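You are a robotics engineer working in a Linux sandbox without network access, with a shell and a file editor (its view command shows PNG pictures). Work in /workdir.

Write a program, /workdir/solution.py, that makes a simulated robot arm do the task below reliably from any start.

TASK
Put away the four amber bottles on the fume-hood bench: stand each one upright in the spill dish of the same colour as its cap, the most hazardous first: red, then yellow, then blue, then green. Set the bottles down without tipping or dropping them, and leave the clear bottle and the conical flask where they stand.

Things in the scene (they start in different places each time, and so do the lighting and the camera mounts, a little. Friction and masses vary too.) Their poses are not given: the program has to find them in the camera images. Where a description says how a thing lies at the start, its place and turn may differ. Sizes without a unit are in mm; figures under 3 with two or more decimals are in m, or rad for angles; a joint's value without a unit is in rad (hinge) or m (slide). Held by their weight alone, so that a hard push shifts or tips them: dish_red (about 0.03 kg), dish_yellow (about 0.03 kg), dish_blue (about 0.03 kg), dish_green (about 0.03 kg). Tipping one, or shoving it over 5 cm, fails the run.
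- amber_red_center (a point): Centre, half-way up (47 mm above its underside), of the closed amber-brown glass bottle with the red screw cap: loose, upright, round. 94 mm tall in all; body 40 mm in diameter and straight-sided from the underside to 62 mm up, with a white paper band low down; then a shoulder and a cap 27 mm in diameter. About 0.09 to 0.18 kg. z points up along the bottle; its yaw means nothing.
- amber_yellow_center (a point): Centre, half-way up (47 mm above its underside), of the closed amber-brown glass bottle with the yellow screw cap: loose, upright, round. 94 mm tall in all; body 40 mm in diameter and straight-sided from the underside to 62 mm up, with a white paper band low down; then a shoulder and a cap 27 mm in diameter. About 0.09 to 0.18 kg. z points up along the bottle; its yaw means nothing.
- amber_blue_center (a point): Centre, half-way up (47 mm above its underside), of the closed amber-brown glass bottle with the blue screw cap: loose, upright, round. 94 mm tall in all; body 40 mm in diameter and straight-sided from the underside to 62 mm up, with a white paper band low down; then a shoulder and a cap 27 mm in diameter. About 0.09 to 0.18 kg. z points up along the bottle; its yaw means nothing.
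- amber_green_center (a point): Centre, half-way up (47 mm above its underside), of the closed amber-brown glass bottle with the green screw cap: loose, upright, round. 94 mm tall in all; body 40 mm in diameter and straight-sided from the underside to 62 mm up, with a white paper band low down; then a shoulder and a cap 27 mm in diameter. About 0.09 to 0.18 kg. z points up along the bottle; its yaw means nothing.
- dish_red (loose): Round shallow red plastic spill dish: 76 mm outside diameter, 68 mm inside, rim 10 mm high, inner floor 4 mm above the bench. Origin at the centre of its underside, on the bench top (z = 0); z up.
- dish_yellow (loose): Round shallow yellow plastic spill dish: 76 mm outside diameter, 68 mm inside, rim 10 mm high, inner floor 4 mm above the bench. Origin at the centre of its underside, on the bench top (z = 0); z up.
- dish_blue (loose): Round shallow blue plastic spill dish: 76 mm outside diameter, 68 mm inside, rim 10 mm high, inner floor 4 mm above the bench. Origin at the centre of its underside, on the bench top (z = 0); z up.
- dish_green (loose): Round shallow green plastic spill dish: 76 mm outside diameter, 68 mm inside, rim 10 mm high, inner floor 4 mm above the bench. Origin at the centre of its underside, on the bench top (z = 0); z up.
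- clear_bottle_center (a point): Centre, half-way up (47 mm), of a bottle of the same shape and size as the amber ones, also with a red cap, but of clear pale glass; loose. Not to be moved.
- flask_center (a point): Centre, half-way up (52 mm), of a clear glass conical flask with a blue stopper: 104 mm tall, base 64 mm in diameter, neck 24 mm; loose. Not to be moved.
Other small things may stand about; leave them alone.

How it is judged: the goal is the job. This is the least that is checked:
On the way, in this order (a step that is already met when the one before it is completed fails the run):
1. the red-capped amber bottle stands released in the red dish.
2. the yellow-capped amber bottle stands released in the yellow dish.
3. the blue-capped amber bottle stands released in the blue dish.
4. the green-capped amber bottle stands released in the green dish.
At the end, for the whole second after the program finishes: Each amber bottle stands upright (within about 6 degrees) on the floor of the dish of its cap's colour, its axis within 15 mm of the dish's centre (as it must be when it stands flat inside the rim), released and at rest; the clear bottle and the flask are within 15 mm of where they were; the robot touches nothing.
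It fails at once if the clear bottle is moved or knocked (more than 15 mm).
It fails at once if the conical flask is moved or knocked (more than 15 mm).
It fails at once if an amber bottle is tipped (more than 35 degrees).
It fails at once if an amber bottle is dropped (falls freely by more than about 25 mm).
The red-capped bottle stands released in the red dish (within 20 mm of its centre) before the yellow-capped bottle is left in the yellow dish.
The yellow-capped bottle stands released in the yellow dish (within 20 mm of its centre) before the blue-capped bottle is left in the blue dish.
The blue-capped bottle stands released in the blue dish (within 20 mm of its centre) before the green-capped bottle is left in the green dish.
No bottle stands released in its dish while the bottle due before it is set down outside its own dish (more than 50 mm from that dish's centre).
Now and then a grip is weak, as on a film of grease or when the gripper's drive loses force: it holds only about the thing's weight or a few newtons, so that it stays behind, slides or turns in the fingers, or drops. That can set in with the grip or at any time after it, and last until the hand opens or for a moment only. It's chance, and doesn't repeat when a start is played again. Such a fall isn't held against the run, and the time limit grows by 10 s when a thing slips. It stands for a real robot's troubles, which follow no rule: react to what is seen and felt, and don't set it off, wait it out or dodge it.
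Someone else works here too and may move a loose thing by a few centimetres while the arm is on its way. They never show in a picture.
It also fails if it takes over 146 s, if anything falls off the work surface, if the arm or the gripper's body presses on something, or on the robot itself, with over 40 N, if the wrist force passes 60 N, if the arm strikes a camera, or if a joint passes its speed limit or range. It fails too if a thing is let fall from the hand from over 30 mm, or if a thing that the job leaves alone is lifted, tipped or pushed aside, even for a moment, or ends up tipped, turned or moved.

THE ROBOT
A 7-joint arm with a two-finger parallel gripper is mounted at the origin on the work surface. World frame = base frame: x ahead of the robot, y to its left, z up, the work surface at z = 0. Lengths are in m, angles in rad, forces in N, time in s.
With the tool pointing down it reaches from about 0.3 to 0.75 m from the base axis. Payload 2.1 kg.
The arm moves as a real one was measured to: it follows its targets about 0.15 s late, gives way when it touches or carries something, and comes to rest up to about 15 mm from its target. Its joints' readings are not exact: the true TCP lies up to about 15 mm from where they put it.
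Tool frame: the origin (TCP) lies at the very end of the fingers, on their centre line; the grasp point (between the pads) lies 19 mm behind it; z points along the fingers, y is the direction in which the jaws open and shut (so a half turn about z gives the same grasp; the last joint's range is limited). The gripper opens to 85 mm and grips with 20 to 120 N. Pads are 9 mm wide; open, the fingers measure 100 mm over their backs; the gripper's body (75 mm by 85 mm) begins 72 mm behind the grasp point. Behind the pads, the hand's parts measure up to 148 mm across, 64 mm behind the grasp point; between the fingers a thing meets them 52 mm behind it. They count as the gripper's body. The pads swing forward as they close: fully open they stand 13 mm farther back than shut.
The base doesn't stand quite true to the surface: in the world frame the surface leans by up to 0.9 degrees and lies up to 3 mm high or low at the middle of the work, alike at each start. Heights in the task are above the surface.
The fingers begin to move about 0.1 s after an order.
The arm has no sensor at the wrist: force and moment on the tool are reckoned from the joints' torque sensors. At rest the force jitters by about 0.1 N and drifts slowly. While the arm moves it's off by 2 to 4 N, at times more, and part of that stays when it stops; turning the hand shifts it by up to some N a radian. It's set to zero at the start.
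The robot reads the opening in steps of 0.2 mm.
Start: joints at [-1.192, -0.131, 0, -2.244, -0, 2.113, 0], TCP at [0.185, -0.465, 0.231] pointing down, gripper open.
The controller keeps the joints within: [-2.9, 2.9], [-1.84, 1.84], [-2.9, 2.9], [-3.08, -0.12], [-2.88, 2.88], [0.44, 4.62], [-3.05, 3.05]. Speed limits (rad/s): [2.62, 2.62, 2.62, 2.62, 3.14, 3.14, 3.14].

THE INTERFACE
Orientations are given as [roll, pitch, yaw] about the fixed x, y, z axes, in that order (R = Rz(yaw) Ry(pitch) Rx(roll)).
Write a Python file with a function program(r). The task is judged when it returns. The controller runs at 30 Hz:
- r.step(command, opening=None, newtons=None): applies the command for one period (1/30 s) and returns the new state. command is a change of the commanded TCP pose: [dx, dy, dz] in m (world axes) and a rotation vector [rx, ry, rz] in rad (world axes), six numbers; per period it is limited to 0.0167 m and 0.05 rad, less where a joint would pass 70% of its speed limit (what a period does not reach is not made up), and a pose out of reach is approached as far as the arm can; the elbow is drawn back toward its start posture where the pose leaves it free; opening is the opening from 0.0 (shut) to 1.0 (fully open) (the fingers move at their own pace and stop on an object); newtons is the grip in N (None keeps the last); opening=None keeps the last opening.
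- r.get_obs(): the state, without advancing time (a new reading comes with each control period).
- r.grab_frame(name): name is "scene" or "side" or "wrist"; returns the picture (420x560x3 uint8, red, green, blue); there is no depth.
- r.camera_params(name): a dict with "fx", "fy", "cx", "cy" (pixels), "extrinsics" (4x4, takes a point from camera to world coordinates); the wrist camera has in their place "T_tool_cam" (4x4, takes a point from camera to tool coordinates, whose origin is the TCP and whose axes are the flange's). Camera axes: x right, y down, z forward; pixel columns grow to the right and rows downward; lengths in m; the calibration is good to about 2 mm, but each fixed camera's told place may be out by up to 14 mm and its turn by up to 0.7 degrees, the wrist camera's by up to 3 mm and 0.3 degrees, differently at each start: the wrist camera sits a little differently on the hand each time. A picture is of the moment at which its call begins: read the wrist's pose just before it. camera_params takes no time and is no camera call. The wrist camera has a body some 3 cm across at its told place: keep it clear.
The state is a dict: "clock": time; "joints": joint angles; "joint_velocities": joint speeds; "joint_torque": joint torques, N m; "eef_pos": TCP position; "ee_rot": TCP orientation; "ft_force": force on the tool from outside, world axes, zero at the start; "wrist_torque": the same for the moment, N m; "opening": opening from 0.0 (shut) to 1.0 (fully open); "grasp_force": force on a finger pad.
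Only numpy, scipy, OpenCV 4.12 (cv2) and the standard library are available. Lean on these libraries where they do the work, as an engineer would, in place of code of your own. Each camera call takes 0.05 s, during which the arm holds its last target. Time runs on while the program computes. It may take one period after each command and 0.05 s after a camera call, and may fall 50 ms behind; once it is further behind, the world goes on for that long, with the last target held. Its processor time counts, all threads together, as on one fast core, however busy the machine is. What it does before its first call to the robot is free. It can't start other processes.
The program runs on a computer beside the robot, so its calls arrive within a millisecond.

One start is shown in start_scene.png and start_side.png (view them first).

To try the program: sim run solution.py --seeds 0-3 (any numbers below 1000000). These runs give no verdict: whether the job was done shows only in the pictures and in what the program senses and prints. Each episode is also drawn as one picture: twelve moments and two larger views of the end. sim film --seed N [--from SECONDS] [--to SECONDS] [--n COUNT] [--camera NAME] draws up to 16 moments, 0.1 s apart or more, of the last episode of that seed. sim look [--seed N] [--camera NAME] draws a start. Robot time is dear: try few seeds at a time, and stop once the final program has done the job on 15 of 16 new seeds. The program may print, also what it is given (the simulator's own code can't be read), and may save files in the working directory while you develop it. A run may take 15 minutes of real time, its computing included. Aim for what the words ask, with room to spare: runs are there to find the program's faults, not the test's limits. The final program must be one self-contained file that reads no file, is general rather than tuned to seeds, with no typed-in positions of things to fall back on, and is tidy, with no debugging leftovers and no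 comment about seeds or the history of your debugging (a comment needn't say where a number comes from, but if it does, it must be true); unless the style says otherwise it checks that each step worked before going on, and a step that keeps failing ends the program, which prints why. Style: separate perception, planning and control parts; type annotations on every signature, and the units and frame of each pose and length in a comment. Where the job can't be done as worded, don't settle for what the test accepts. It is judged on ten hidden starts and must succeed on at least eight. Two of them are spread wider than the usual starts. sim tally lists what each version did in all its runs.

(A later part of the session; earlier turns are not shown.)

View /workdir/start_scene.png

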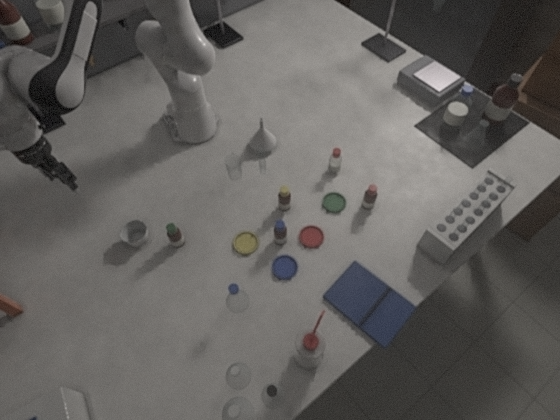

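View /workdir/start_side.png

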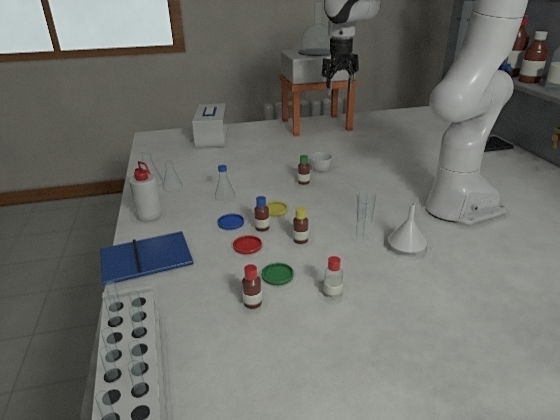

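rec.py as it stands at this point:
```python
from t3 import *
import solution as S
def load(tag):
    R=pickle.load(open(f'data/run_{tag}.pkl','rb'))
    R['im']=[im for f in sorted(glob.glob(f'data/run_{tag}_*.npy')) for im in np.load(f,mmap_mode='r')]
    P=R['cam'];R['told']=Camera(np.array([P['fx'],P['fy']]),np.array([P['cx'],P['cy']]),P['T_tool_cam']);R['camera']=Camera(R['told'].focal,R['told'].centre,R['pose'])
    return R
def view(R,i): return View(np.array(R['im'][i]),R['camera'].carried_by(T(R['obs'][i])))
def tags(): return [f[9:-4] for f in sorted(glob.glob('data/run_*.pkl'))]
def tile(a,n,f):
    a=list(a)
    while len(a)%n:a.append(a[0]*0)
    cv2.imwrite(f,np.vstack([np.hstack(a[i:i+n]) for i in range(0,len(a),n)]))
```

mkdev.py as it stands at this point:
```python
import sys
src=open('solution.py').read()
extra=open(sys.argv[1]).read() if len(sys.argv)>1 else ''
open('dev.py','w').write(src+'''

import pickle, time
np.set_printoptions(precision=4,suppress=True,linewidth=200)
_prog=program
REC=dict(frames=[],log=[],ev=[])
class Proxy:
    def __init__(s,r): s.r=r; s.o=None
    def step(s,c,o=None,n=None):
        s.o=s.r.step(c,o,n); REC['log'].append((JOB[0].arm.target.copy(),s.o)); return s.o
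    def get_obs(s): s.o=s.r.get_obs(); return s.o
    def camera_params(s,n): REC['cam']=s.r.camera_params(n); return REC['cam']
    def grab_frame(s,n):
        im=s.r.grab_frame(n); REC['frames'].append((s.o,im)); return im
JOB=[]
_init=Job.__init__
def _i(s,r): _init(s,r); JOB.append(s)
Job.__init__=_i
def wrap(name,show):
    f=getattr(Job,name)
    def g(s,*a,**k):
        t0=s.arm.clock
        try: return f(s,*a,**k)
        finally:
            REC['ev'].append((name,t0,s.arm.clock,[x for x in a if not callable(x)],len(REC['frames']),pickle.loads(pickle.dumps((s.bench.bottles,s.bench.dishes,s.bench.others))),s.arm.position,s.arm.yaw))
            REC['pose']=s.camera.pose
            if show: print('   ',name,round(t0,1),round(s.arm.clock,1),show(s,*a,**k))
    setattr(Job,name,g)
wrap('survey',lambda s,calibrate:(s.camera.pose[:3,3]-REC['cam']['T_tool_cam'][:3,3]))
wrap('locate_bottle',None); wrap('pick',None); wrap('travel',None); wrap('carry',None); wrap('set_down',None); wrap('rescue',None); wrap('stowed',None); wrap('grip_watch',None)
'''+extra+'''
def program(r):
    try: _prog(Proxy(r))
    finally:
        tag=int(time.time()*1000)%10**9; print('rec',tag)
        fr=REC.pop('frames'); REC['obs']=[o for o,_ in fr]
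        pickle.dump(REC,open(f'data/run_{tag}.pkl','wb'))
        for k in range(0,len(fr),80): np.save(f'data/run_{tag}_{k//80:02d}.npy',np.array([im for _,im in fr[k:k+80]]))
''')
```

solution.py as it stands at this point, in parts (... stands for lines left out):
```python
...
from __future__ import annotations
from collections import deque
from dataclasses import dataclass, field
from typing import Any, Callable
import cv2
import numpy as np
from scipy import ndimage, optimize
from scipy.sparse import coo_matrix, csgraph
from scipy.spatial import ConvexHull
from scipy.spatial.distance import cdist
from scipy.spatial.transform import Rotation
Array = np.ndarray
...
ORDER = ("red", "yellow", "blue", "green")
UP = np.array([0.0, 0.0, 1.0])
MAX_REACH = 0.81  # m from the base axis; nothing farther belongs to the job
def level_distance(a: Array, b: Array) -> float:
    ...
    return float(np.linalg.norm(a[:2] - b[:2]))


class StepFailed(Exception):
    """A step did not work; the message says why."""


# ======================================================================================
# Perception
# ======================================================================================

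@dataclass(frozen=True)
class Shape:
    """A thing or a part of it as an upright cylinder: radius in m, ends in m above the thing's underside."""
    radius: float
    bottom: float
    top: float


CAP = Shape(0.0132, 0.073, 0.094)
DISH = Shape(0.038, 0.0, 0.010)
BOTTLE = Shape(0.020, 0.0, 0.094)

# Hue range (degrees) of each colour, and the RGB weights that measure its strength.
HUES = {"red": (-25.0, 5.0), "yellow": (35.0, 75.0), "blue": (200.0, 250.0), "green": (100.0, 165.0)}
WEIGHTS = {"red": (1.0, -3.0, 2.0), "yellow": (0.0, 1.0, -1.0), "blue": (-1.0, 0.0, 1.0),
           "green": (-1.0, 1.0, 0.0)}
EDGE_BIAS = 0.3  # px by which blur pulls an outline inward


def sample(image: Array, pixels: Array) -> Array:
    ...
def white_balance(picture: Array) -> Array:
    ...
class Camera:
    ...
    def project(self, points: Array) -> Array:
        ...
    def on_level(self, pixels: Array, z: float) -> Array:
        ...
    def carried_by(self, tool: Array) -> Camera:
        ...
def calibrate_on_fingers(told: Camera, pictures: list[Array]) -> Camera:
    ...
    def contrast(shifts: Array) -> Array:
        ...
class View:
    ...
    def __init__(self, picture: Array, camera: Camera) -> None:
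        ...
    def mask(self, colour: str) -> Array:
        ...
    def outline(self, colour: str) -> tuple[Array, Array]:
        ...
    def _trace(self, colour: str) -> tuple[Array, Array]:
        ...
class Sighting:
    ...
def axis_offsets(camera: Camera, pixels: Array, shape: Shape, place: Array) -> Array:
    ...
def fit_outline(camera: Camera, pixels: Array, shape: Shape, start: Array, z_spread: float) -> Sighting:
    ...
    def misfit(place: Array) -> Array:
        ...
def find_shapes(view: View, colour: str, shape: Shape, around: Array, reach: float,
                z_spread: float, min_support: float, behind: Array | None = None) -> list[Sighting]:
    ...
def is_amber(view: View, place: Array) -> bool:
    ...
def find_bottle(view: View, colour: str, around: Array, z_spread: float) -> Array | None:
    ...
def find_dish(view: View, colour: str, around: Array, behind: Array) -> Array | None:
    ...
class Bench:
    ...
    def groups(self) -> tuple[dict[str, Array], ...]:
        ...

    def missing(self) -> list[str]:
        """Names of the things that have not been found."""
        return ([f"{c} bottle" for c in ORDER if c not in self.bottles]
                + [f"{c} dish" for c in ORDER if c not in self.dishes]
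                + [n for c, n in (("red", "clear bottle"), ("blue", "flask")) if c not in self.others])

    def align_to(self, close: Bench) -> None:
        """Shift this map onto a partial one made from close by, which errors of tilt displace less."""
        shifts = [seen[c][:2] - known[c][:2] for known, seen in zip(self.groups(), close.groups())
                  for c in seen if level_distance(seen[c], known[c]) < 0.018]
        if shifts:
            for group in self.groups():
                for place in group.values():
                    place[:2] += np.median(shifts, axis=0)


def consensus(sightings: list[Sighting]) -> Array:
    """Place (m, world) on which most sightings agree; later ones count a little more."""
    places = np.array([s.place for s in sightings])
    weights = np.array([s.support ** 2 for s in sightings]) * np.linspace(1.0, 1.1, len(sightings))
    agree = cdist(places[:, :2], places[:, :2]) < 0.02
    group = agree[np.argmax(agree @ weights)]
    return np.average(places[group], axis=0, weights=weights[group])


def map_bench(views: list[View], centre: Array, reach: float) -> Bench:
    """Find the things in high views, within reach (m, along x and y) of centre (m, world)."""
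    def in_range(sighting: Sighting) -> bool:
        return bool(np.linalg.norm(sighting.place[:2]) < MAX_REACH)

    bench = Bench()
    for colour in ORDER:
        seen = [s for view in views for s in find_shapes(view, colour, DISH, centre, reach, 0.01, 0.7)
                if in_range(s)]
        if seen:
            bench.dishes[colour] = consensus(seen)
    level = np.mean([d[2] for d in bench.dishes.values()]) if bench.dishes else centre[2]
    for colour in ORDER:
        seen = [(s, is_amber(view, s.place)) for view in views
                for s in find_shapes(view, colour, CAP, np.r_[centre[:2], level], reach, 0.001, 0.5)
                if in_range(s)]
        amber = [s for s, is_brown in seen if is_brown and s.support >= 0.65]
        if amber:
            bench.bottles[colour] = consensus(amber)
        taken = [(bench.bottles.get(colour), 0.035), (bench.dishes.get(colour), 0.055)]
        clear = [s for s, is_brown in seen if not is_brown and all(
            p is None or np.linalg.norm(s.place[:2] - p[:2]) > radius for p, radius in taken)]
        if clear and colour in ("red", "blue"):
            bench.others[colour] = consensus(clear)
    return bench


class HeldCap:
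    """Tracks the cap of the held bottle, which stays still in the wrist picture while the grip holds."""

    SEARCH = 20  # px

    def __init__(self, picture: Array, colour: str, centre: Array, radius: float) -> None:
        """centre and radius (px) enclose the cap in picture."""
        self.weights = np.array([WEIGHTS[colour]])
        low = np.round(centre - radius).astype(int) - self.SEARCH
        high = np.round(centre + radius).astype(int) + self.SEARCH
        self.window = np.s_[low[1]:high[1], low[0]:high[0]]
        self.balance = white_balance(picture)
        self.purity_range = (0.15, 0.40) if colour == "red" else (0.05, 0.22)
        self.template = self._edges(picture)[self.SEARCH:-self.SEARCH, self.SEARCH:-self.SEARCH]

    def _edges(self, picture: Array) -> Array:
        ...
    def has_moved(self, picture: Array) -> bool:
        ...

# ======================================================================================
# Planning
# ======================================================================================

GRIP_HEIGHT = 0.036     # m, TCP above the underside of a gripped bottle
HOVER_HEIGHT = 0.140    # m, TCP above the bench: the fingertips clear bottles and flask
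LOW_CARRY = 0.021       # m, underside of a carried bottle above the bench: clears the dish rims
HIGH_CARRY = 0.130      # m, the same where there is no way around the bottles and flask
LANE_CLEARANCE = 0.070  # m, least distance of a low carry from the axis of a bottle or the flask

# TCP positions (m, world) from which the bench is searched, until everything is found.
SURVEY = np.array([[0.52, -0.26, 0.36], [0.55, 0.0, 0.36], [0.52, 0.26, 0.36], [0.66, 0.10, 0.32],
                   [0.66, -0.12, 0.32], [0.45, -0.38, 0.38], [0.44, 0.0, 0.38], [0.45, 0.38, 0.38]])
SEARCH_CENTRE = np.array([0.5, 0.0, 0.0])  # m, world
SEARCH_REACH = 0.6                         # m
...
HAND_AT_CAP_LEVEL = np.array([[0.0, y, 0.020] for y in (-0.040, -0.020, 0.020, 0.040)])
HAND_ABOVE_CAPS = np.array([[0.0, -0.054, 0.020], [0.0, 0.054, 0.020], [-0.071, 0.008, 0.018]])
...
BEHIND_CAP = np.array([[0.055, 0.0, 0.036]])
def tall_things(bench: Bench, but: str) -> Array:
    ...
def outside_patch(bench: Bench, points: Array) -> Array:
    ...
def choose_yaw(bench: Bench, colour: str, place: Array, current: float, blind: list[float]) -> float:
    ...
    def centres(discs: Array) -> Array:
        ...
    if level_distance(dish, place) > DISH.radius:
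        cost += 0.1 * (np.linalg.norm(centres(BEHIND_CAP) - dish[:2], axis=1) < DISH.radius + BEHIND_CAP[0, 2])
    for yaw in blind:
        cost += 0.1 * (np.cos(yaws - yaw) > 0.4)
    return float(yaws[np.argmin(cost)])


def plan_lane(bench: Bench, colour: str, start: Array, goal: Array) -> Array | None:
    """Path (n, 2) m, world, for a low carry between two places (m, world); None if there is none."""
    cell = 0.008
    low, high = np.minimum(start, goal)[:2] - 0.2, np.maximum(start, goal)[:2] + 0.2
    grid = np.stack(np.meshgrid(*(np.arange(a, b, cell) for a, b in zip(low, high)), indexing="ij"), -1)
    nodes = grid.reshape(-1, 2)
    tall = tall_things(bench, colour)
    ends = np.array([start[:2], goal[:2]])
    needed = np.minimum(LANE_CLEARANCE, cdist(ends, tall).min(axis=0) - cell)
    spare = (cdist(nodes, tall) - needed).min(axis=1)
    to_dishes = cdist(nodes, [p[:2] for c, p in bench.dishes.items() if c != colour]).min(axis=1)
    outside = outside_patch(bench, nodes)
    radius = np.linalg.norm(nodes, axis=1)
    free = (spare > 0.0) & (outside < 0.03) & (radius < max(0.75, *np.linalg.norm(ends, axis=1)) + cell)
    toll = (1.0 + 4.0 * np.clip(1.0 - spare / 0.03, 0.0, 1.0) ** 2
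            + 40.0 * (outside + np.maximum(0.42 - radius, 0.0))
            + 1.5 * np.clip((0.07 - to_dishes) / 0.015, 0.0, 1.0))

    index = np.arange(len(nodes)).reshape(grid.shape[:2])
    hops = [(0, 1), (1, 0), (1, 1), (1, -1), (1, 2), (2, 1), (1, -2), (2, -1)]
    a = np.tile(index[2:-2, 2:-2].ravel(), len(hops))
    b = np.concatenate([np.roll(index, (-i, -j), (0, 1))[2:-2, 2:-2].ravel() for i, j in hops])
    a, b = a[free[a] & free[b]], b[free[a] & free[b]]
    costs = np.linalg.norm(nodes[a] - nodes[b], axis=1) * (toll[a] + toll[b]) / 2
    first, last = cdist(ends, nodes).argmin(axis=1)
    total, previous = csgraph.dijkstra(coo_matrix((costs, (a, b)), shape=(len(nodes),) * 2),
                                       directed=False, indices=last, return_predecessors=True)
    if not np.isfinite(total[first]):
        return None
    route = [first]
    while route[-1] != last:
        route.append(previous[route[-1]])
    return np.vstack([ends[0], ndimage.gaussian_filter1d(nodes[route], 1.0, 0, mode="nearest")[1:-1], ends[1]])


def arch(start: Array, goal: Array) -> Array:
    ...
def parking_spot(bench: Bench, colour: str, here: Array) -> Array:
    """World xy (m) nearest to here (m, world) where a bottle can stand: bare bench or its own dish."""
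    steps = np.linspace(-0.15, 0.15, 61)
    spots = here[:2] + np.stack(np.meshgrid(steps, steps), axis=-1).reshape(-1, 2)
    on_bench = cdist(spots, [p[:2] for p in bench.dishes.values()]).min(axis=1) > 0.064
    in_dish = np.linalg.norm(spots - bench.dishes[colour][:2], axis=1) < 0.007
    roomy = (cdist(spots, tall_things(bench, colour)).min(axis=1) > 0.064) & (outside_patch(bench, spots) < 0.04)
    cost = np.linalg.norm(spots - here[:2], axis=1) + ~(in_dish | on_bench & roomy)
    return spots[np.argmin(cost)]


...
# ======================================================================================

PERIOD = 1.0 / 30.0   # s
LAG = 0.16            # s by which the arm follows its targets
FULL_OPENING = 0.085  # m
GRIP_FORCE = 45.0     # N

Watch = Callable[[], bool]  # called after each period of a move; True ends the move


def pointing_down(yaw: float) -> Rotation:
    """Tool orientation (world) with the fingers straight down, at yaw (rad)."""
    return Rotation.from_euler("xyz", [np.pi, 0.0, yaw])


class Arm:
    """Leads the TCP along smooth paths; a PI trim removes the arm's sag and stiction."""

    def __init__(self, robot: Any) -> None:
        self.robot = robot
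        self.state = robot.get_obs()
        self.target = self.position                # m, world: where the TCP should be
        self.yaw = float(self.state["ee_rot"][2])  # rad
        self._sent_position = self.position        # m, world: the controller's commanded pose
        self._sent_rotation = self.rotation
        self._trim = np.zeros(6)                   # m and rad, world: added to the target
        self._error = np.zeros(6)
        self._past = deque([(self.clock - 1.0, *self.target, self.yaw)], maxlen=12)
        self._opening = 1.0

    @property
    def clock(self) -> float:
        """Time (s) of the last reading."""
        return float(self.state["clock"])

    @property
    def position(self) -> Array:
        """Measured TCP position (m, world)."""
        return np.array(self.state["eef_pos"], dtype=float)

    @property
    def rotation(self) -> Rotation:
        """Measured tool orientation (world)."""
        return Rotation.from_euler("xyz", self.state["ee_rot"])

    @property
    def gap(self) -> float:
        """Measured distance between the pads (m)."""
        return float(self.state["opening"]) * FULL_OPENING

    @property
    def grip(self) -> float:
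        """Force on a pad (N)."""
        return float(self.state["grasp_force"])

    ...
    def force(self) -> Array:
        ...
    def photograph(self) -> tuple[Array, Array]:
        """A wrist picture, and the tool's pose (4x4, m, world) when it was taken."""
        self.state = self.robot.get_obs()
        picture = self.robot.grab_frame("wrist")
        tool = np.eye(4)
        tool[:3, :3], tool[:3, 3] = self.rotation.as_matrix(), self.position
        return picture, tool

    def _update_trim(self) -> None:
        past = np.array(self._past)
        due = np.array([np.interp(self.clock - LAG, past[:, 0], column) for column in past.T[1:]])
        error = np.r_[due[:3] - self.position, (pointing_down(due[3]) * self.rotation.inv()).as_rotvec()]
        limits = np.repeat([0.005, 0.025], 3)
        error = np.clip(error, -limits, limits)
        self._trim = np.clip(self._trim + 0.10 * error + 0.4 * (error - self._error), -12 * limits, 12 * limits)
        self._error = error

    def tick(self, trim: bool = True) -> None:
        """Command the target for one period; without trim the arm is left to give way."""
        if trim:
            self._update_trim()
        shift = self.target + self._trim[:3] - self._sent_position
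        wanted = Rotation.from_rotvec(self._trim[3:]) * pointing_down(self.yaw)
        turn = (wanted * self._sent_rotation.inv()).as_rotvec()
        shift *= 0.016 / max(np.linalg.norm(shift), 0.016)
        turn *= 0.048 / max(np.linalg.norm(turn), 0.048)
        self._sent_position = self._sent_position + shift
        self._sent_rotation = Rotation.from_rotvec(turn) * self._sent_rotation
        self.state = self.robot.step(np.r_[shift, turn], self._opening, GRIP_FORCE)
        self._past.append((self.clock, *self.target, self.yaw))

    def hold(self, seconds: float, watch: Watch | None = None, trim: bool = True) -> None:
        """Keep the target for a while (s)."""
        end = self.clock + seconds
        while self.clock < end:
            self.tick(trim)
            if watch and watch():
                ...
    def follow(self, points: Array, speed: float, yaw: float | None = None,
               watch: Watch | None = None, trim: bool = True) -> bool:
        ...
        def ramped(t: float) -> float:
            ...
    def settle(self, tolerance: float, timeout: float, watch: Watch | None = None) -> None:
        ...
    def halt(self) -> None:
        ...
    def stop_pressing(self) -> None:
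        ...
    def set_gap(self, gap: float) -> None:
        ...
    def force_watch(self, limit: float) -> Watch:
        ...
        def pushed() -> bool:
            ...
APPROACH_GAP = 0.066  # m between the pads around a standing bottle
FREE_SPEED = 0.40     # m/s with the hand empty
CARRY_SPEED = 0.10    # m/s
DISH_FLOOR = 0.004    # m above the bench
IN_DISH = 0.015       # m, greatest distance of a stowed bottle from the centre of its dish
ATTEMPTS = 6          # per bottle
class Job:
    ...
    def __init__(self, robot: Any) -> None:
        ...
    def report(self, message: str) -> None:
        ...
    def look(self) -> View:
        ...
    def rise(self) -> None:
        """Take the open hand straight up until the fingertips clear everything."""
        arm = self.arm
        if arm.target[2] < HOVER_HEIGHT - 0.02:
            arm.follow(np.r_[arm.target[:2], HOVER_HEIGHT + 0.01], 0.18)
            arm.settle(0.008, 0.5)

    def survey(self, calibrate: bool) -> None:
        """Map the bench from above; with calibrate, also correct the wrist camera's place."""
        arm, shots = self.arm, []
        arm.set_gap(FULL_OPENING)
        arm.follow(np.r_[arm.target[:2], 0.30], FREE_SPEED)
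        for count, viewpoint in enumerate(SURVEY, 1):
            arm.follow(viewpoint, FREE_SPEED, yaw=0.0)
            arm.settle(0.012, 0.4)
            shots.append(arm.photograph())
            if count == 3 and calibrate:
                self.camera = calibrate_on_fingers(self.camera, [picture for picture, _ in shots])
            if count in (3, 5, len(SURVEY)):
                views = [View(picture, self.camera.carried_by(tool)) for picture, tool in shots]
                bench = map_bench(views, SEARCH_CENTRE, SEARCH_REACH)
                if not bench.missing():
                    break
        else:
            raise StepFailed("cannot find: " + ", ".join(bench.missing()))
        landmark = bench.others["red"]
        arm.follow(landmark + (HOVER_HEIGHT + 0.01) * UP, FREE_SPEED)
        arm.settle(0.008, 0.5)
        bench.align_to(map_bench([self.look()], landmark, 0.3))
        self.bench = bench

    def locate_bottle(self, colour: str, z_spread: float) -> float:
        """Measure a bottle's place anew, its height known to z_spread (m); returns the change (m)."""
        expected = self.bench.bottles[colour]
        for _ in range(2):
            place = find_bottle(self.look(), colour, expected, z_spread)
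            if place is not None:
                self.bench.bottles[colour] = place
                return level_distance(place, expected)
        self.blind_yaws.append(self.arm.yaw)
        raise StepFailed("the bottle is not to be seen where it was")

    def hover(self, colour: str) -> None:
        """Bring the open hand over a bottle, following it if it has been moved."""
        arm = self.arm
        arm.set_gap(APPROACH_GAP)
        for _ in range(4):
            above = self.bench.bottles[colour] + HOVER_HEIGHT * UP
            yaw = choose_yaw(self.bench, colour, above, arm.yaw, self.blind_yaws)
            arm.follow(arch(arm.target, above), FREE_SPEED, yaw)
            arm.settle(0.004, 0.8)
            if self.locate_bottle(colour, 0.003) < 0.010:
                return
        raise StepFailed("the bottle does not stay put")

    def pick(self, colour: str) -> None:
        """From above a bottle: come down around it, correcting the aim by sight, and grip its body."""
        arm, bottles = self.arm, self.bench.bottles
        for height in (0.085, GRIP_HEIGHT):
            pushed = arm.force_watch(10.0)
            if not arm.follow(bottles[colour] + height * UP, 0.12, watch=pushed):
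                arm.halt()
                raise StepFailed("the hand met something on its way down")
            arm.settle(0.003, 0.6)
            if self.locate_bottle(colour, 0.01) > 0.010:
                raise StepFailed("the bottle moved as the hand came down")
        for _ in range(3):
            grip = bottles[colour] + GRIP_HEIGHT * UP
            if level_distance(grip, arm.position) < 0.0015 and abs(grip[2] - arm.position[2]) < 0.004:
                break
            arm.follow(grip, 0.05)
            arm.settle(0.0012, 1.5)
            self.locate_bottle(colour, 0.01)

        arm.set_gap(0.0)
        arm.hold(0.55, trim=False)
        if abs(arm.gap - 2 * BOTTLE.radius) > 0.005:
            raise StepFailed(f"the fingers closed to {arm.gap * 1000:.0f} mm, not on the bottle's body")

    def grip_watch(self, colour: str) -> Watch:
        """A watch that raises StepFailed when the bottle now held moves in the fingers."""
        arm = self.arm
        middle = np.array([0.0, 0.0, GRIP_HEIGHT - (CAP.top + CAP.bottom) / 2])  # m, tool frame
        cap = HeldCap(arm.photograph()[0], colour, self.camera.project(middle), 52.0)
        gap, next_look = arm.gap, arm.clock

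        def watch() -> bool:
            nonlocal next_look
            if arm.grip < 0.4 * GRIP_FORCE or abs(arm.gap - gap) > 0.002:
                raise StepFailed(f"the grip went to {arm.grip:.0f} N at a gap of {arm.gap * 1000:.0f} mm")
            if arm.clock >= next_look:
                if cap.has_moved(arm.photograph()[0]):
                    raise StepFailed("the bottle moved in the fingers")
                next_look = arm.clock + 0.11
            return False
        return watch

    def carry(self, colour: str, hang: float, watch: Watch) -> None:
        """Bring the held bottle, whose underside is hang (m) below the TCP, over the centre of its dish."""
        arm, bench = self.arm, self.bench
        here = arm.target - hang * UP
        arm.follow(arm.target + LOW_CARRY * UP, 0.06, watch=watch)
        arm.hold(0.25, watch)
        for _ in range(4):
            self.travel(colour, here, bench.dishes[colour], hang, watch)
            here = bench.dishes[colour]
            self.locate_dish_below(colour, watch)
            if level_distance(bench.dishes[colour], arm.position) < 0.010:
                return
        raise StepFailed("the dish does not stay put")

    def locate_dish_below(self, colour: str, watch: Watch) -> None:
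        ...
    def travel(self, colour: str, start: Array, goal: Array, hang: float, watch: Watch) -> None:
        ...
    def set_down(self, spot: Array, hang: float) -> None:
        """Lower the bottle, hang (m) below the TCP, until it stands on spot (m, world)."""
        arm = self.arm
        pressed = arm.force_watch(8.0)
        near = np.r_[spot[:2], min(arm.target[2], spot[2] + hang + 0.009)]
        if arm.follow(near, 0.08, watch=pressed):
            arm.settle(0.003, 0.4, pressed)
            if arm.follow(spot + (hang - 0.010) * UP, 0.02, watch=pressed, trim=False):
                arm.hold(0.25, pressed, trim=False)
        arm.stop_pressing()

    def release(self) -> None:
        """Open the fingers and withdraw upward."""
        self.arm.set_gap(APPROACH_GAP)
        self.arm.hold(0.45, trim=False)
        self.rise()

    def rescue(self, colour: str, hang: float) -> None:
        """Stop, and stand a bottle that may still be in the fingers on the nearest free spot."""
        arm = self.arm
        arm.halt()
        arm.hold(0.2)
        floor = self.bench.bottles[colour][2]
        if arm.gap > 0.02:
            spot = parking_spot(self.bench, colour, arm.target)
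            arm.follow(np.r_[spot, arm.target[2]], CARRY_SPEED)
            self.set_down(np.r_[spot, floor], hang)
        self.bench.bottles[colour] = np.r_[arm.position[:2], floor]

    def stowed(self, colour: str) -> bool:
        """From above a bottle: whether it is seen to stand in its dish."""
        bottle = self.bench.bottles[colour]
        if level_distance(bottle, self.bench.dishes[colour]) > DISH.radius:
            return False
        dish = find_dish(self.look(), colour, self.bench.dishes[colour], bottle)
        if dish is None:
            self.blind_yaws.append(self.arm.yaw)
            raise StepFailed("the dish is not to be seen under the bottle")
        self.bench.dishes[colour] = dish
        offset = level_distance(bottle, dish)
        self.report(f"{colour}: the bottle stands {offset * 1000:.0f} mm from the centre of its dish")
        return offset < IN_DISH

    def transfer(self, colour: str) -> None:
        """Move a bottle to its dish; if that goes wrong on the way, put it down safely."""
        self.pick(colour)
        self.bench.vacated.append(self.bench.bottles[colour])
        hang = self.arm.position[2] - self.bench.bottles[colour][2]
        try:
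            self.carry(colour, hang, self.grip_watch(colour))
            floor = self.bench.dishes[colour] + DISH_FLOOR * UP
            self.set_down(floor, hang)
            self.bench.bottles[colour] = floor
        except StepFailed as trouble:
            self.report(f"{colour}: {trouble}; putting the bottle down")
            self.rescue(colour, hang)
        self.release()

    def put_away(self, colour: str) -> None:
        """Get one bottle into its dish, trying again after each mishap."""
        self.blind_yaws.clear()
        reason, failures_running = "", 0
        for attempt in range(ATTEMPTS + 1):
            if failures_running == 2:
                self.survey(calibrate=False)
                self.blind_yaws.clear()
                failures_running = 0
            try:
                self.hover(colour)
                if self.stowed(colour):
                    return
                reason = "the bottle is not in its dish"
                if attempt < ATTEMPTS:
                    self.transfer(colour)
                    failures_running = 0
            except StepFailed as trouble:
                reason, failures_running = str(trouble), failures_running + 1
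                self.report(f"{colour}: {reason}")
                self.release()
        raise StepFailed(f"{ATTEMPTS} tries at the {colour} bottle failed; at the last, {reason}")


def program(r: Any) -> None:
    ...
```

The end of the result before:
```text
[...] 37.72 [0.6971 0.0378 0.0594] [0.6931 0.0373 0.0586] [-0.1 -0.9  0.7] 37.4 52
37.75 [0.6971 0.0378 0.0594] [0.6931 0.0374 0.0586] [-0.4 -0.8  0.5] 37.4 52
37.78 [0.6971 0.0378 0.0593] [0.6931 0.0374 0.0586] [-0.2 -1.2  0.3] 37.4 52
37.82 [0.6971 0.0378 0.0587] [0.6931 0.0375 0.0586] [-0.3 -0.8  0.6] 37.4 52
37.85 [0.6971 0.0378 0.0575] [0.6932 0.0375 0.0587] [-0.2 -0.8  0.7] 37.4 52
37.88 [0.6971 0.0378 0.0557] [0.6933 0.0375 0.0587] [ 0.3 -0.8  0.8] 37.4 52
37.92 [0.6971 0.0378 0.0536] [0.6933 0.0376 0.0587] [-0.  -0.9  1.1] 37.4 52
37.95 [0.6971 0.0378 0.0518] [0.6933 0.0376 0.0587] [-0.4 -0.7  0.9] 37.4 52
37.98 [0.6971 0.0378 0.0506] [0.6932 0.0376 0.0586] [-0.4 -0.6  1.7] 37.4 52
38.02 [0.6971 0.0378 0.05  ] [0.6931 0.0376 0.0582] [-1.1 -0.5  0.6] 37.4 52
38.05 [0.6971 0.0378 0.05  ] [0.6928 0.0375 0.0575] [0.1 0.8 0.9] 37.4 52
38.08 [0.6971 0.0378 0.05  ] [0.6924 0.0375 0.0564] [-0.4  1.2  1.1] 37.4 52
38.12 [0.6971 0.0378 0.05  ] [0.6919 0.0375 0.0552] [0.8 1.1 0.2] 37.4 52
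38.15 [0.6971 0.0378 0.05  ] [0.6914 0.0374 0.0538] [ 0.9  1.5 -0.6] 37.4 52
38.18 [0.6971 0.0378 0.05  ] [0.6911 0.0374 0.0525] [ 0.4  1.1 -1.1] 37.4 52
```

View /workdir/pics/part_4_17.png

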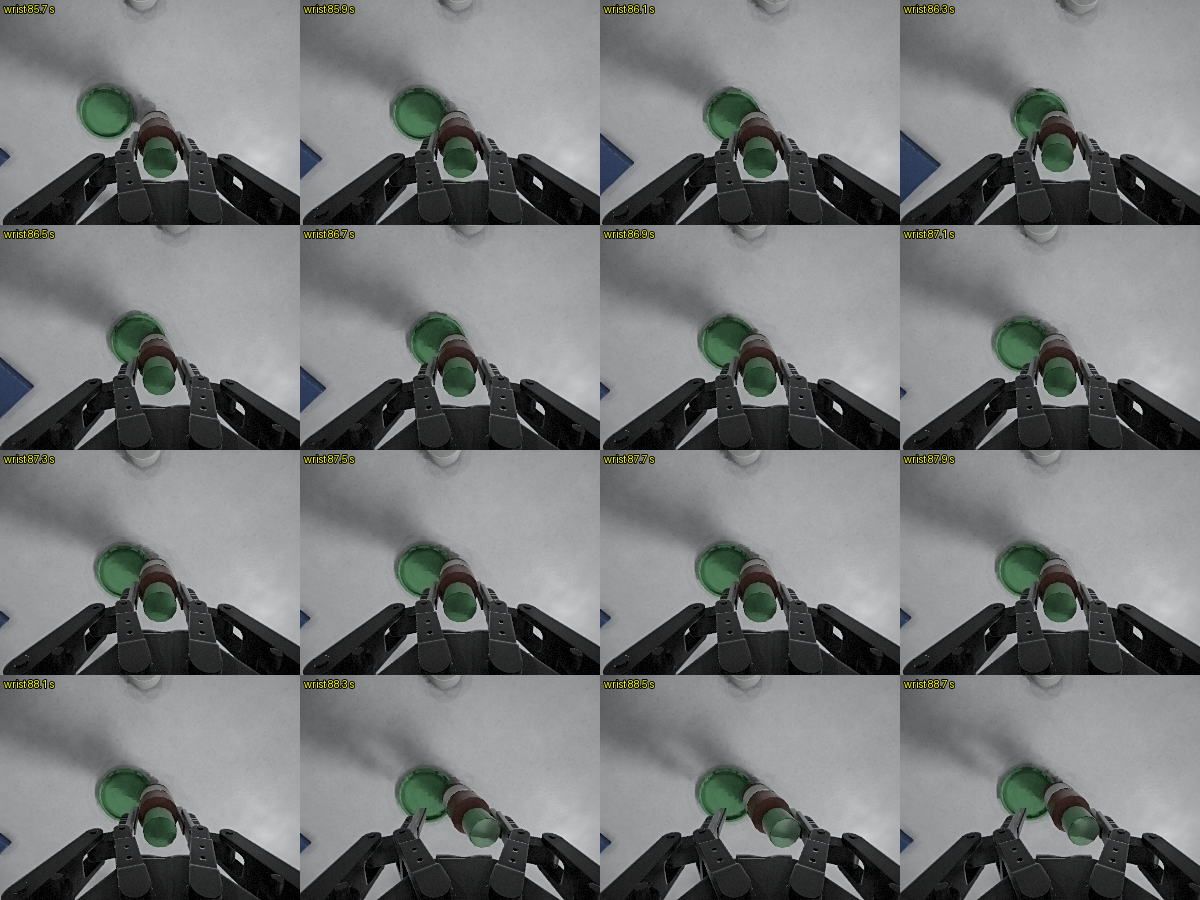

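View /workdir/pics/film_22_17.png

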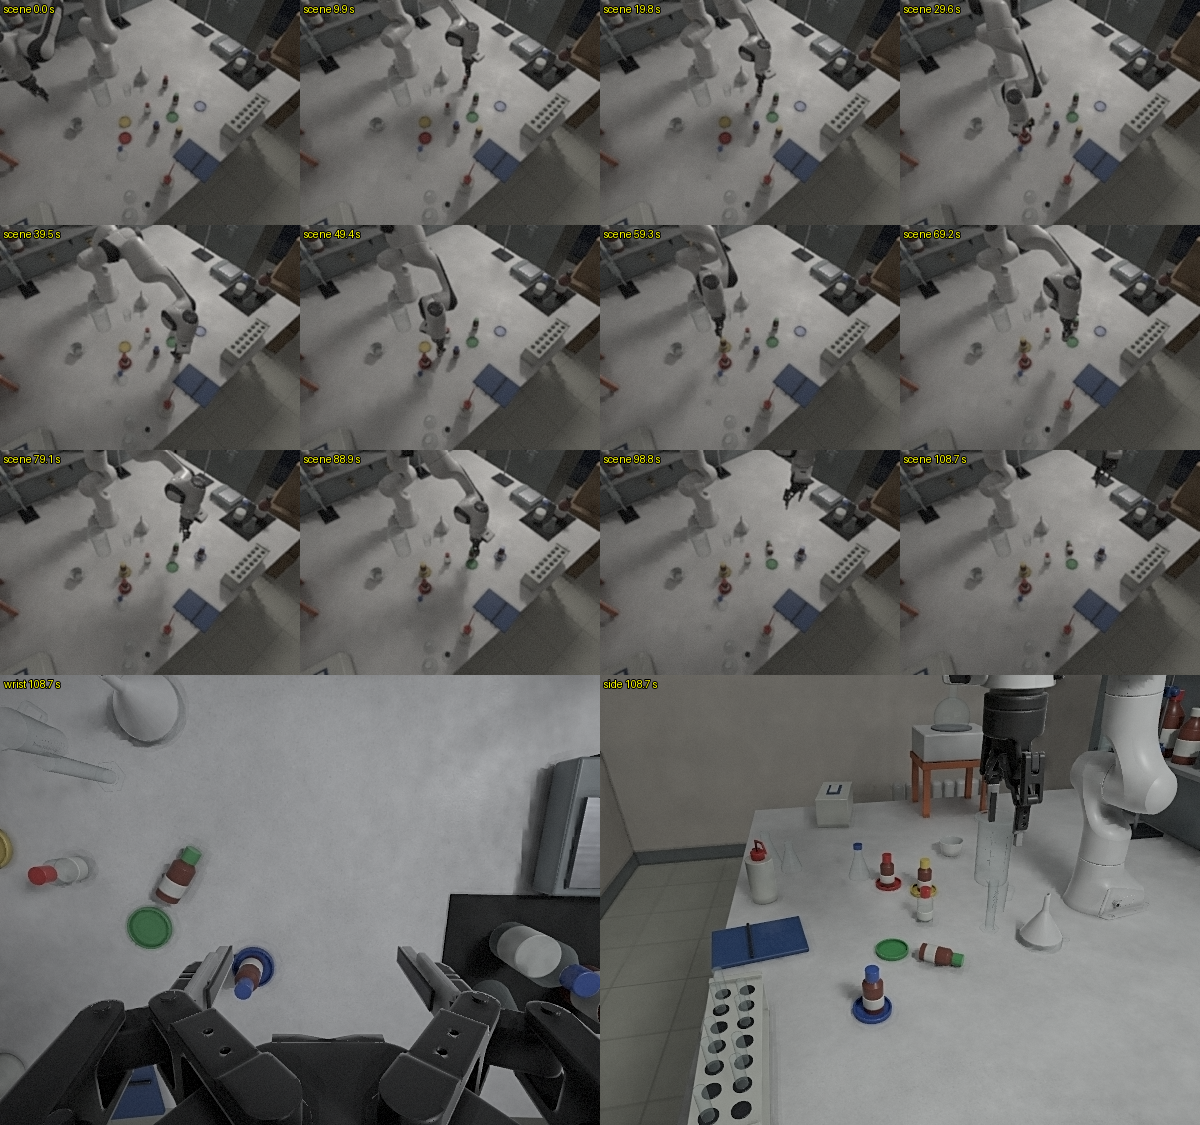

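```bash
cd /workdir; cat > t8.py <<'E'
from rec import *
import sys
for tag in sys.argv[1:] or tags():
  R=load(tag);print(tag)
  prev=None
  for name,t0,t1,a,nf,(b,d,o),pos,yaw in R['ev']:
    if name=='survey': sv=(b,d)
    if name=='pick': print('  ',a[0],'pick err',((pos-b[a[0]]-GRIP_HEIGHT*UP)*1000).round(1),'vs map',((b[a[0]]-sv[0][a[0]])*1000).round(0),'%.1fs'%(t1-t0),end=' ')
    if name=='carry': print('over',((pos-d[a[0]])*1000).round(0),'vs map',((d[a[0]]-sv[1][a[0]])*1000).round(0),end=' ')
    if name=='set_down': print('down',((pos-a[0]-(a[1].hang if hasattr(a[1],'hang') else a[1])*UP)*1000).round(1),end=' ')
    if name=='stowed' and t1>t0 or name=='stowed' and level_distance(b[a[0]],d[a[0]])<.03: print('seen',((b[a[0]]-d[a[0]])*1000).round(1))
E
python3 t8.py 217936202 218076659 218343040
```

```text
217936202
   red pick err [-1.  -0.2  1.3] vs map [1. 6. 0.] 4.0s over [ 2. -3. 59.] vs map [-2.  1.  1.] down [-0.4  0.7 -1.6] seen [-4.1  0.1  2.2]
   yellow pick err [-1.3  0.6  0.6] vs map [-1.  3.  2.] 4.9s over [ 1.  1. 56.] vs map [0. 1. 0.] down [-0.4  1.8 -0.3] seen [-2.4  3.   1.8]
   blue pick err [-0.9 -1.8 -0.1] vs map [-3.  1.  4.] 4.3s over [-1. -0. 57.] vs map [ 3.  0. -1.] down [-1.9  2.2 -0.4] seen [-1.1  2.6  1.3]
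   green pick err [-0.7  0.7  0.2] vs map [ 4. -0. -4.] 4.2s over [-3. -1. 58.] vs map [ 2.  1. -1.] down [-3.2  2.6 -1.8] seen [-2.4  2.3 -3.2]
218076659
   red pick err [-1.  -0.8 -0. ] vs map [-10.  -2.  11.] 4.0s over [ 1. -1. 56.] vs map [-2.  2.  2.] down [-1.3  1.4  1.6] seen [0.5 2.8 2.3]
   yellow pick err [-0.9  1.4  0.7] vs map [-2.  3.  5.] 4.1s over [ 5. -5. 55.] vs map [-3.  3. -1.] down [-3.3  0.8  0.5] seen [-3.6  0.9  2.1]
   blue pick err [-0.8  1.   0.1] vs map [-0.  2.  4.] 4.0s over [ 4. -1. 50.] vs map [-4. -0.  7.] down [ 0.1 -3.4  2.2] seen [ 1.1 -5.5  2.2]
   green pick err [-1.6 -0.5  0.3] vs map [-7.  0.  8.] 3.8s over [ 9. -0. 45.] vs map [-8.  1. 11.] down [-9.5 -0.4  0.4] seen [-8.8 -0.3  4.4]
218343040
   red pick err [ 1.1 -0.3 -0.2] vs map [20. -3. -2.] 3.8s over [  87. -343.   53.] vs map [0. 0. 0.] down [-2.6 -0.8 22.8]    red pick err [ 0.8 -0.   0.5] vs map [ 5. 77. -2.] 4.2s over [-1. -2. 57.] vs map [-1.  1.  1.] down [ 0.4 -0.9 -0.5] seen [-0.5 -2.6  4.3]
   yellow pick err [-1.  -0.1  0.2] vs map [-3.  3.  3.] 4.5s over [ 3. -1. 53.] vs map [-0.  0. -7.] down [-6.2  2.9  1.1] seen [-7.4  5.3  2. ]
   blue pick err [-1.5 -0.9 -0.3] vs map [-6.  0.  6.] 3.9s over [ 9.  2. 49.] vs map [-9. -1.  6.] down [-4.2 -2.8  0.7] seen [-6.1 -1.9  1. ]
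   green pick err [-1.7 -0.1 -0.2] vs map [-6.  0.  2.] 4.1s over [ 64. 230.  59.] vs map [0. 0. 0.] down [-0.8 -0.2 16.5]    green pick err [-1.  -0.8  1.3] vs map [  6. -90.  -1.] 3.9s over [ 1.  0. 54.] vs map [-2.  1.  6.] down [-1.9  1.7 -3.2] seen [-2.8  3.  -3.2]
```

```bash
cd /workdir; python3 - <<'E'
s=open('solution.py').read()
def rep(a,b,n=1):
    global s
    assert s.count(a)>=1,a
    s=s.replace(a,b)
def between(a,b,new):
    global s
    i=s.index(a);j=s.index(b,i);s=s[:i]+new+s[j:]
between("    def align_to(","def consensus",'''    def refine(self, close: Bench) -> None:
        """Take over the things in a partial map made from close by, and shift the others to match."""
        pairs = [(known, seen, c) for known, seen in zip(self.groups(), close.groups())
                 for c in seen if level_distance(seen[c], known[c]) < 0.06]
        shifts = [seen[c][:2] - known[c][:2] for known, seen, c in pairs
                  if level_distance(seen[c], known[c]) < 0.016]
        if shifts:
            for group in self.groups():
                for place in group.values():
                    place[:2] += np.median(shifts, axis=0)
        for known, seen, c in pairs:
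            known[c] = seen[c]


''')
rep("BOTTLE = Shape(0.020, 0.0, 0.094)\n","BOTTLE = Shape(0.020, 0.0, 0.094)\nFLASK_HEIGHT = 0.104  # m\n")
between("        seen = [(s, is_amber","        if amber:",'''        amber, glass = [], []
        for view in views:
            for s in filter(in_range, find_shapes(view, colour, CAP, np.r_[centre[:2], level], reach, 0.001, 0.5)):
                if not is_amber(view, s.place):
                    top = view.camera.project(s.place + CAP.top * UP)
                    s.place[:2] = view.camera.on_level(top, level + (FLASK_HEIGHT if colour == "blue" else CAP.top))
                    glass.append(s)
                elif s.support >= 0.65:
                    amber.append(s)
''')
rep('''        clear = [s for s, is_brown in seen if not is_brown and all(
            p is None or np.linalg.norm(s.place[:2] - p[:2]) > radius for p, radius in taken)]
        if clear and colour in ("red", "blue"):
            bench.others[colour] = consensus(clear)
''','''        glass = [s for s in glass if all(p is None or level_distance(s.place, p) > r for p, r in taken)]
        if glass and colour in ("red", "blue"):
            bench.others[colour] = consensus(glass)
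''')
rep("LOW_CARRY = 0.021","LOW_CARRY = 0.022")
rep("+ 1.5 * np.clip((0.07","+ 3.0 * np.clip((0.07")
# trim masks
rep('''Watch = Callable''','''# Which parts of the pose (x, y, z, then turns about them; world) the trim corrects.
TRIM_ALL = np.ones(6)
TRIM_SIDEWAYS = np.array([1.0, 1.0, 0.0, 0.0, 0.0, 0.0])
TRIM_NONE = np.zeros(6)

Watch = Callable''')
rep("def _update_trim(self) ->","def _update_trim(self, parts: Array) ->")
rep('''        self._trim = np.clip(self._trim + 0.10 * error + 0.4 * (error - self._error), -12 * limits, 12 * limits)
''','''        change = 0.10 * error + 0.4 * (error - self._error)
        self._trim = np.clip(self._trim + parts * change, -12 * limits, 12 * limits)
''')
rep('''        """Command the target for one period; without trim the arm is left to give way."""
        if trim:
            self._update_trim()
''','''        """Command the target for one period; in the parts left untrimmed the arm gives way."""
        self._update_trim(trim)
''')
rep("trim: bool = True","trim: Array = TRIM_ALL")
rep("watch=pressed, trim=False","watch=pressed, trim=TRIM_SIDEWAYS")
rep("trim=False","trim=TRIM_NONE")
rep('''# ======================================================================================
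# Task''','''class Grip:
    """The hold on a bottle, judged by pad force, finger gap and where the cap is in the picture."""

    def __init__(self, arm: Arm, camera: Camera, colour: str, underside: float) -> None:
        """camera is in the tool frame; underside is the world z (m) of the bottle just gripped."""
        self.arm = arm
        self.colour = colour
        self.hang = arm.position[2] - underside  # m from the TCP down to the bottle's underside
        middle = np.array([0.0, 0.0, self.hang - (CAP.top + CAP.bottom) / 2])  # m, tool frame
        self._cap = HeldCap(arm.photograph()[0], colour, camera.project(middle))
        self._gap = arm.gap
        self._next_look = arm.clock

    def bottle_moved(self) -> bool:
        """Whether the bottle has slid or turned in the fingers, or left them."""
        return self._cap.has_moved(self.arm.photograph()[0])

    def watch(self) -> bool:
        """A watch that raises StepFailed as soon as the hold gives way."""
        arm = self.arm
        if arm.pad_force < 0.4 * GRIP_FORCE or abs(arm.gap - self._gap) > 0.002:
            raise StepFailed(f"the grip went to {arm.pad_force:.0f} N at a gap of {arm.gap * 1000:.0f} mm")
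        if arm.clock >= self._next_look:
            if self.bottle_moved():
                raise StepFailed("the bottle moved in the fingers")
            self._next_look = arm.clock + 0.11
        return False


# ======================================================================================
# Task''')
rep("def grip(self)","def pad_force(self)")
rep('''    SEARCH = 20  # px

    def __init__(self, picture: Array, colour: str, centre: Array, radius: float) -> None:
        """centre and radius (px) enclose the cap in picture."""''','''    RADIUS = 52  # px, encloses the cap
    SEARCH = 20  # px

    def __init__(self, picture: Array, colour: str, centre: Array) -> None:
        """centre (px) is the middle of the cap in picture."""''')
rep("np.round(centre - radius).astype(int) - self.SEARCH","np.round(centre).astype(int) - self.RADIUS - self.SEARCH")
rep("np.round(centre + radius).astype(int) + self.SEARCH","np.round(centre).astype(int) + self.RADIUS + self.SEARCH")
between('''                bench = map_bench(views, SEARCH_CENTRE''','''    def locate_bottle''','''                self.bench = map_bench(views, SEARCH_CENTRE, SEARCH_REACH)
                if not self.bench.missing():
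                    return
        raise StepFailed("cannot find: " + ", ".join(self.bench.missing()))

    def move_above(self, colour: str, place: Array) -> None:
        """Bring the open hand over place (m, world), turned for working on the bottle of this colour."""
        arm = self.arm
        arm.set_gap(APPROACH_GAP)
        yaw = choose_yaw(self.bench, colour, place, arm.yaw, self.blind_yaws)
        arm.follow(arch(arm.target, place + HOVER_HEIGHT * UP), FREE_SPEED, yaw)
        arm.settle(0.004, 0.7)

    def inspect_dish(self, colour: str) -> None:
        """Measure a dish, its height above all, and its neighbours from close by."""
        self.move_above(colour, self.bench.dishes[colour])
        close = map_bench([self.look()], self.bench.dishes[colour], 0.3)
        self.bench.refine(close)
        if self.bench.dishes[colour] is not close.dishes.get(colour):
            self.blind_yaws.append(self.arm.yaw)
            raise StepFailed("the dish is not to be seen where it was")

''')
between('''        arm = self.arm
        arm.set_gap(APPROACH_GAP)
        for _ in range(4):''','''            if self.locate_bottle(colour, 0.003) < 0.010''','''        for _ in range(4):
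            self.move_above(colour, self.bench.bottles[colour])
''')
between("    def grip_watch(","    def release(",'''    def carry(self, grip: Grip) -> None:
        """Lift the gripped bottle and bring it over the centre of its dish."""
        arm, dishes = self.arm, self.bench.dishes
        here = arm.target - grip.hang * UP
        arm.follow(arm.target + LOW_CARRY * UP, 0.06, watch=grip.watch)
        arm.hold(0.25, grip.watch)
        for _ in range(4):
            self.travel(grip, here, dishes[grip.colour])
            here = dishes[grip.colour]
            self.locate_dish_below(grip)
            if level_distance(dishes[grip.colour], arm.position) < 0.008:
                return
        raise StepFailed("the dish does not stay put")

    def travel(self, grip: Grip, start: Array, goal: Array) -> None:
        """Carry the bottle from just above start to just above goal (places; m, world)."""
        arm, watch = self.arm, grip.watch
        yaw = choose_yaw(self.bench, grip.colour, goal, arm.yaw, [])
        lane = plan_lane(self.bench, grip.colour, start, goal)
        if lane is not None:
            heights = np.linspace(start[2], goal[2], len(lane)) + LOW_CARRY + grip.hang
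            arm.follow(np.c_[lane, heights], CARRY_SPEED, yaw, watch)
        else:
            self.report(f"{grip.colour}: no free lane, carrying over the top")
            arm.follow(start + (HIGH_CARRY + grip.hang) * UP, CARRY_SPEED, watch=watch)
            arm.hold(LAG, watch)
            arm.follow(goal + (HIGH_CARRY + grip.hang) * UP, 2 * CARRY_SPEED, yaw, watch)
            arm.settle(0.005, 0.6, watch)
            arm.follow(goal + (LOW_CARRY + grip.hang) * UP, CARRY_SPEED, watch=watch)
        arm.settle(0.004, 0.6, watch)

    def locate_dish_below(self, grip: Grip) -> None:
        """Measure the dish's place anew, turning the hand if the held bottle hides the dish."""
        arm, dishes = self.arm, self.bench.dishes
        bearing = np.arctan2(arm.target[1], arm.target[0])
        turns = sorted(bearing + np.array([-2.1, 0.0, 2.1]), key=lambda yaw: abs(yaw - arm.yaw))
        for yaw in (None, *turns):
            if yaw is not None:
                arm.follow(arm.target, CARRY_SPEED, yaw, grip.watch)
                arm.settle(0.004, 0.6, grip.watch)
            dish = find_dish(self.look(), grip.colour, dishes[grip.colour], arm.position - grip.hang * UP)
            if dish is not None:
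                dishes[grip.colour] = dish
                return
        raise StepFailed("the dish is not to be seen where it was")

    def set_down(self, spot: Array, hang: float, creep: float) -> None:
        """Lower the bottle, hang (m) below the TCP, onto spot (m, world); the last creep (m) slowly."""
        arm = self.arm
        pressed = arm.force_watch(8.0)
        near = np.r_[spot[:2], min(arm.target[2], spot[2] + hang + creep)]
        if arm.follow(near, 0.08, watch=pressed):
            arm.settle(0.003, 0.6, pressed)
            if arm.follow(spot + (hang - 0.010) * UP, 0.02, watch=pressed, trim=TRIM_SIDEWAYS):
                arm.hold(0.25, pressed, TRIM_NONE)
        arm.stop_pressing()

''')
between("    def rescue(","    def stowed(",'''    def lift_off_rim(self, dish: Array) -> None:
        """Take a fresh grip on a bottle that has sunk onto the rim of dish (m, world), and lift it.

        The jaws are first turned across the rim, so that they stand where the bottle would topple.
        """
        arm = self.arm
        outward = arm.target - dish
        arm.follow(arm.target, CARRY_SPEED, jaws_along(outward[:2], arm.target, arm.yaw))
        arm.hold(LAG)
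        arm.set_gap(2 * BOTTLE.radius + 0.005)
        arm.hold(0.17, trim=TRIM_NONE)
        arm.set_gap(0.0)
        arm.hold(0.3, trim=TRIM_NONE)
        arm.follow(arm.target + 0.012 * UP, 0.06)
        arm.hold(LAG)

    def rescue(self, grip: Grip) -> None:
        """Stop, and stand a bottle that may still be in the fingers on the nearest free spot."""
        arm, bench, colour = self.arm, self.bench, grip.colour
        arm.halt()
        arm.hold(0.3)
        dish = min(bench.dishes.values(), key=lambda place: level_distance(place, arm.target))
        floor = min(bench.bottles[colour], bench.dishes[colour], key=lambda p: level_distance(p, arm.target))[2]
        if arm.gap > 1.5 * CAP.radius:
            over_rim = abs(level_distance(dish, arm.target) - DISH.radius) < BOTTLE.radius + 0.004
            low = arm.target[2] - grip.hang - floor < LOW_CARRY + DISH.top
            if over_rim and low and (arm.pad_force < 0.4 * GRIP_FORCE or grip.bottle_moved()):
                self.lift_off_rim(dish)
            seen = find_dish(self.look(), colour, bench.dishes[colour], arm.position - grip.hang * UP)
            if seen is not None:
                bench.dishes[colour] = seen
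            spot = parking_spot(bench, colour, arm.target)
            arm.follow(np.r_[spot, arm.target[2]], CARRY_SPEED)
            self.set_down(np.r_[spot, floor], grip.hang, creep=LOW_CARRY)
        bench.bottles[colour] = np.r_[arm.position[:2], floor]

''')
rep('''        hang = self.arm.position[2] - self.bench.bottles[colour][2]
''','''        grip = Grip(self.arm, self.camera, colour, self.bench.bottles[colour][2])
''')
rep("self.carry(colour, hang, self.grip_watch(colour))","self.carry(grip)")
rep("self.set_down(floor, hang)","self.set_down(floor, grip.hang, creep=0.009)")
rep("self.rescue(colour, hang)","self.rescue(grip)")
rep('''        reason, failures_running = "", 0
''','''        reason, failures_running, inspected = "", 0, False
''')
rep('''                self.blind_yaws.clear()
                failures_running = 0
            try:
''','''                self.blind_yaws.clear()
                failures_running, inspected = 0, False
            try:
                if not inspected:
                    self.inspect_dish(colour)
                    self.blind_yaws.clear()
                    inspected = True
''')
rep('''def plan_lane(''','''def jaws_along(direction: Array, place: Array, current: float) -> float:
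    """Reachable yaw (rad) nearest to current (rad) at place (m, world) with the jaws along direction (xy)."""
    yaws = np.arctan2(direction[1], direction[0]) + np.pi * np.arange(-2.5, 3.0)
    yaws = yaws[np.abs(yaws - np.arctan2(place[1], place[0])) < 2.7]
    return float(yaws[np.argmin(np.abs(yaws - current))])


def plan_lane(''')
rep("on_bench = cdist(spots, [p[:2] for p in bench.dishes.values()]).min(axis=1) > 0.064","on_bench = cdist(spots, [p[:2] for p in bench.dishes.values()]).min(axis=1) > 0.068")
rep("axis=1) < 0.007\n","axis=1) < 0.005\n")
open('solution.py','w').write(s)
m=open('mkdev.py').read()
m=m.replace("; wrap('grip_watch',None)","; wrap('inspect_dish',None); wrap('lift_off_rim',lambda s,d:'')").replace("[x for x in a if not callable(x)]","[(x.colour if isinstance(x,Grip) else x) for x in a]")
open('mkdev.py','w').write(m)
E
cat > x_inj.py <<'E'
_travel=Job.travel; DONE=set(); AT=dict(red=.050,yellow=.062,blue=.036,green=.025)
def travel(s,grip,start,goal):
    c=grip.colour
    if c not in DONE:
        DONE.add(c); a=s.arm; step=a.robot.step; st=dict(on=False)
        def stp(cmd,o,n):
            if not st['on'] and level_distance(a.position,goal)<AT[c]: st['on']=True; print('weak grip injected',a.clock)
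            if o>0: a.robot.step=step
            elif st['on']: o=.0405/.085
            return step(cmd,o,n)
        a.robot.step=stp
    _travel(s,grip,start,goal)
Job.travel=travel
E
mv data/run_* old/; python3 mkdev.py x_inj.py; cp dev.py inj.py; sim run inj.py --seeds 17,15; python3 t8.py
```

```text
seed 17: ran (66.73 s, 0.99 s of it while the program computed)
  peaks (forces smoothed over 0.04 s; joint_speed as a share of its limit): {'wrist_N': 10.07, 'joint_speed': 0.41}
  printed:
        survey 0.0 4.9 [ 0.0012 -0.0002  0.0018]
    weak grip injected 19.6333
      19.8 s  red: the grip went to 13 N at a gap of 39 mm; putting the bottle down
        lift_off_rim 20.1 21.6 
      26.3 s  red: the bottle stands 5 mm from the centre of its dish
    weak grip injected 40.5167
      40.6 s  yellow: the grip went to 14 N at a gap of 39 mm; putting the bottle down
        lift_off_rim 40.9 43.5 
      48.7 s  yellow: the bottle is not to be seen where it was
      51.5 s  yellow: the bottle is not to be seen where it was
        survey 52.0 64.8 [ 0.0012 -0.0002  0.0018]
      64.8 s  stopped: cannot find: yellow bottle
    rec 218751798
seed 15: ran (64.95 s, 0.98 s of it while the program computed)
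  peaks (forces smoothed over 0.04 s; joint_speed as a share of its limit): {'wrist_N': 7.37, 'joint_speed': 0.65}
  printed:
        survey 0.0 4.9 [ 0.     -0.0026  0.0018]
    weak grip injected 19.5417
      19.7 s  red: the grip went to 14 N at a gap of 39 mm; putting the bottle down
        lift_off_rim 20.0 22.1 
      26.8 s  red: the bottle stands 4 mm from the centre of its dish
    weak grip injected 37.3583
      37.6 s  yellow: the grip went to 0 N at a gap of 40 mm; putting the bottle down
        lift_off_rim 37.9 40.6 
      45.8 s  yellow: the bottle is not to be seen where it was
      49.5 s  yellow: the bottle is not to be seen where it was
        survey 49.9 63.1 [ 0.     -0.0026  0.0018]
      63.1 s  stopped: cannot find: yellow bottle
    rec 218796250
seed 15 drawn, picture: /workdir/pics/film_24_15.png
seed 17 drawn, picture: /workdir/pics/film_24_17.png
2 run
218751798
   red pick err [-0.2 -1.2  0.9] vs map [-5.  2.  6.] 3.9s over [ 1. 31. 58.] vs map [-1.  3. -1.] down [-0.2  0.1 15.8] seen [4.9 1.5 2. ]
   yellow pick err [-1.4 -0.1  0.2] vs map [-7.  6.  3.] 4.1s over [41. 26. 59.] vs map [-1.  1. -0.] down [ 1.2 -2.2  2.1] 218796250
   red pick err [-1.1 -0.9  0.1] vs map [-12.   2.  11.] 3.9s over [11. 32. 58.] vs map [-3.  4.  4.] down [ 0.9 -0.8 16.3] seen [-3.5 -0.5  0.9]
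   yellow pick err [-1.1  0.9  0.6] vs map [-4.  7.  5.] 4.1s over [-41.   3.  58.] vs map [-5.  5.  2.] down [ 0.6 -0.4  2.1]
```

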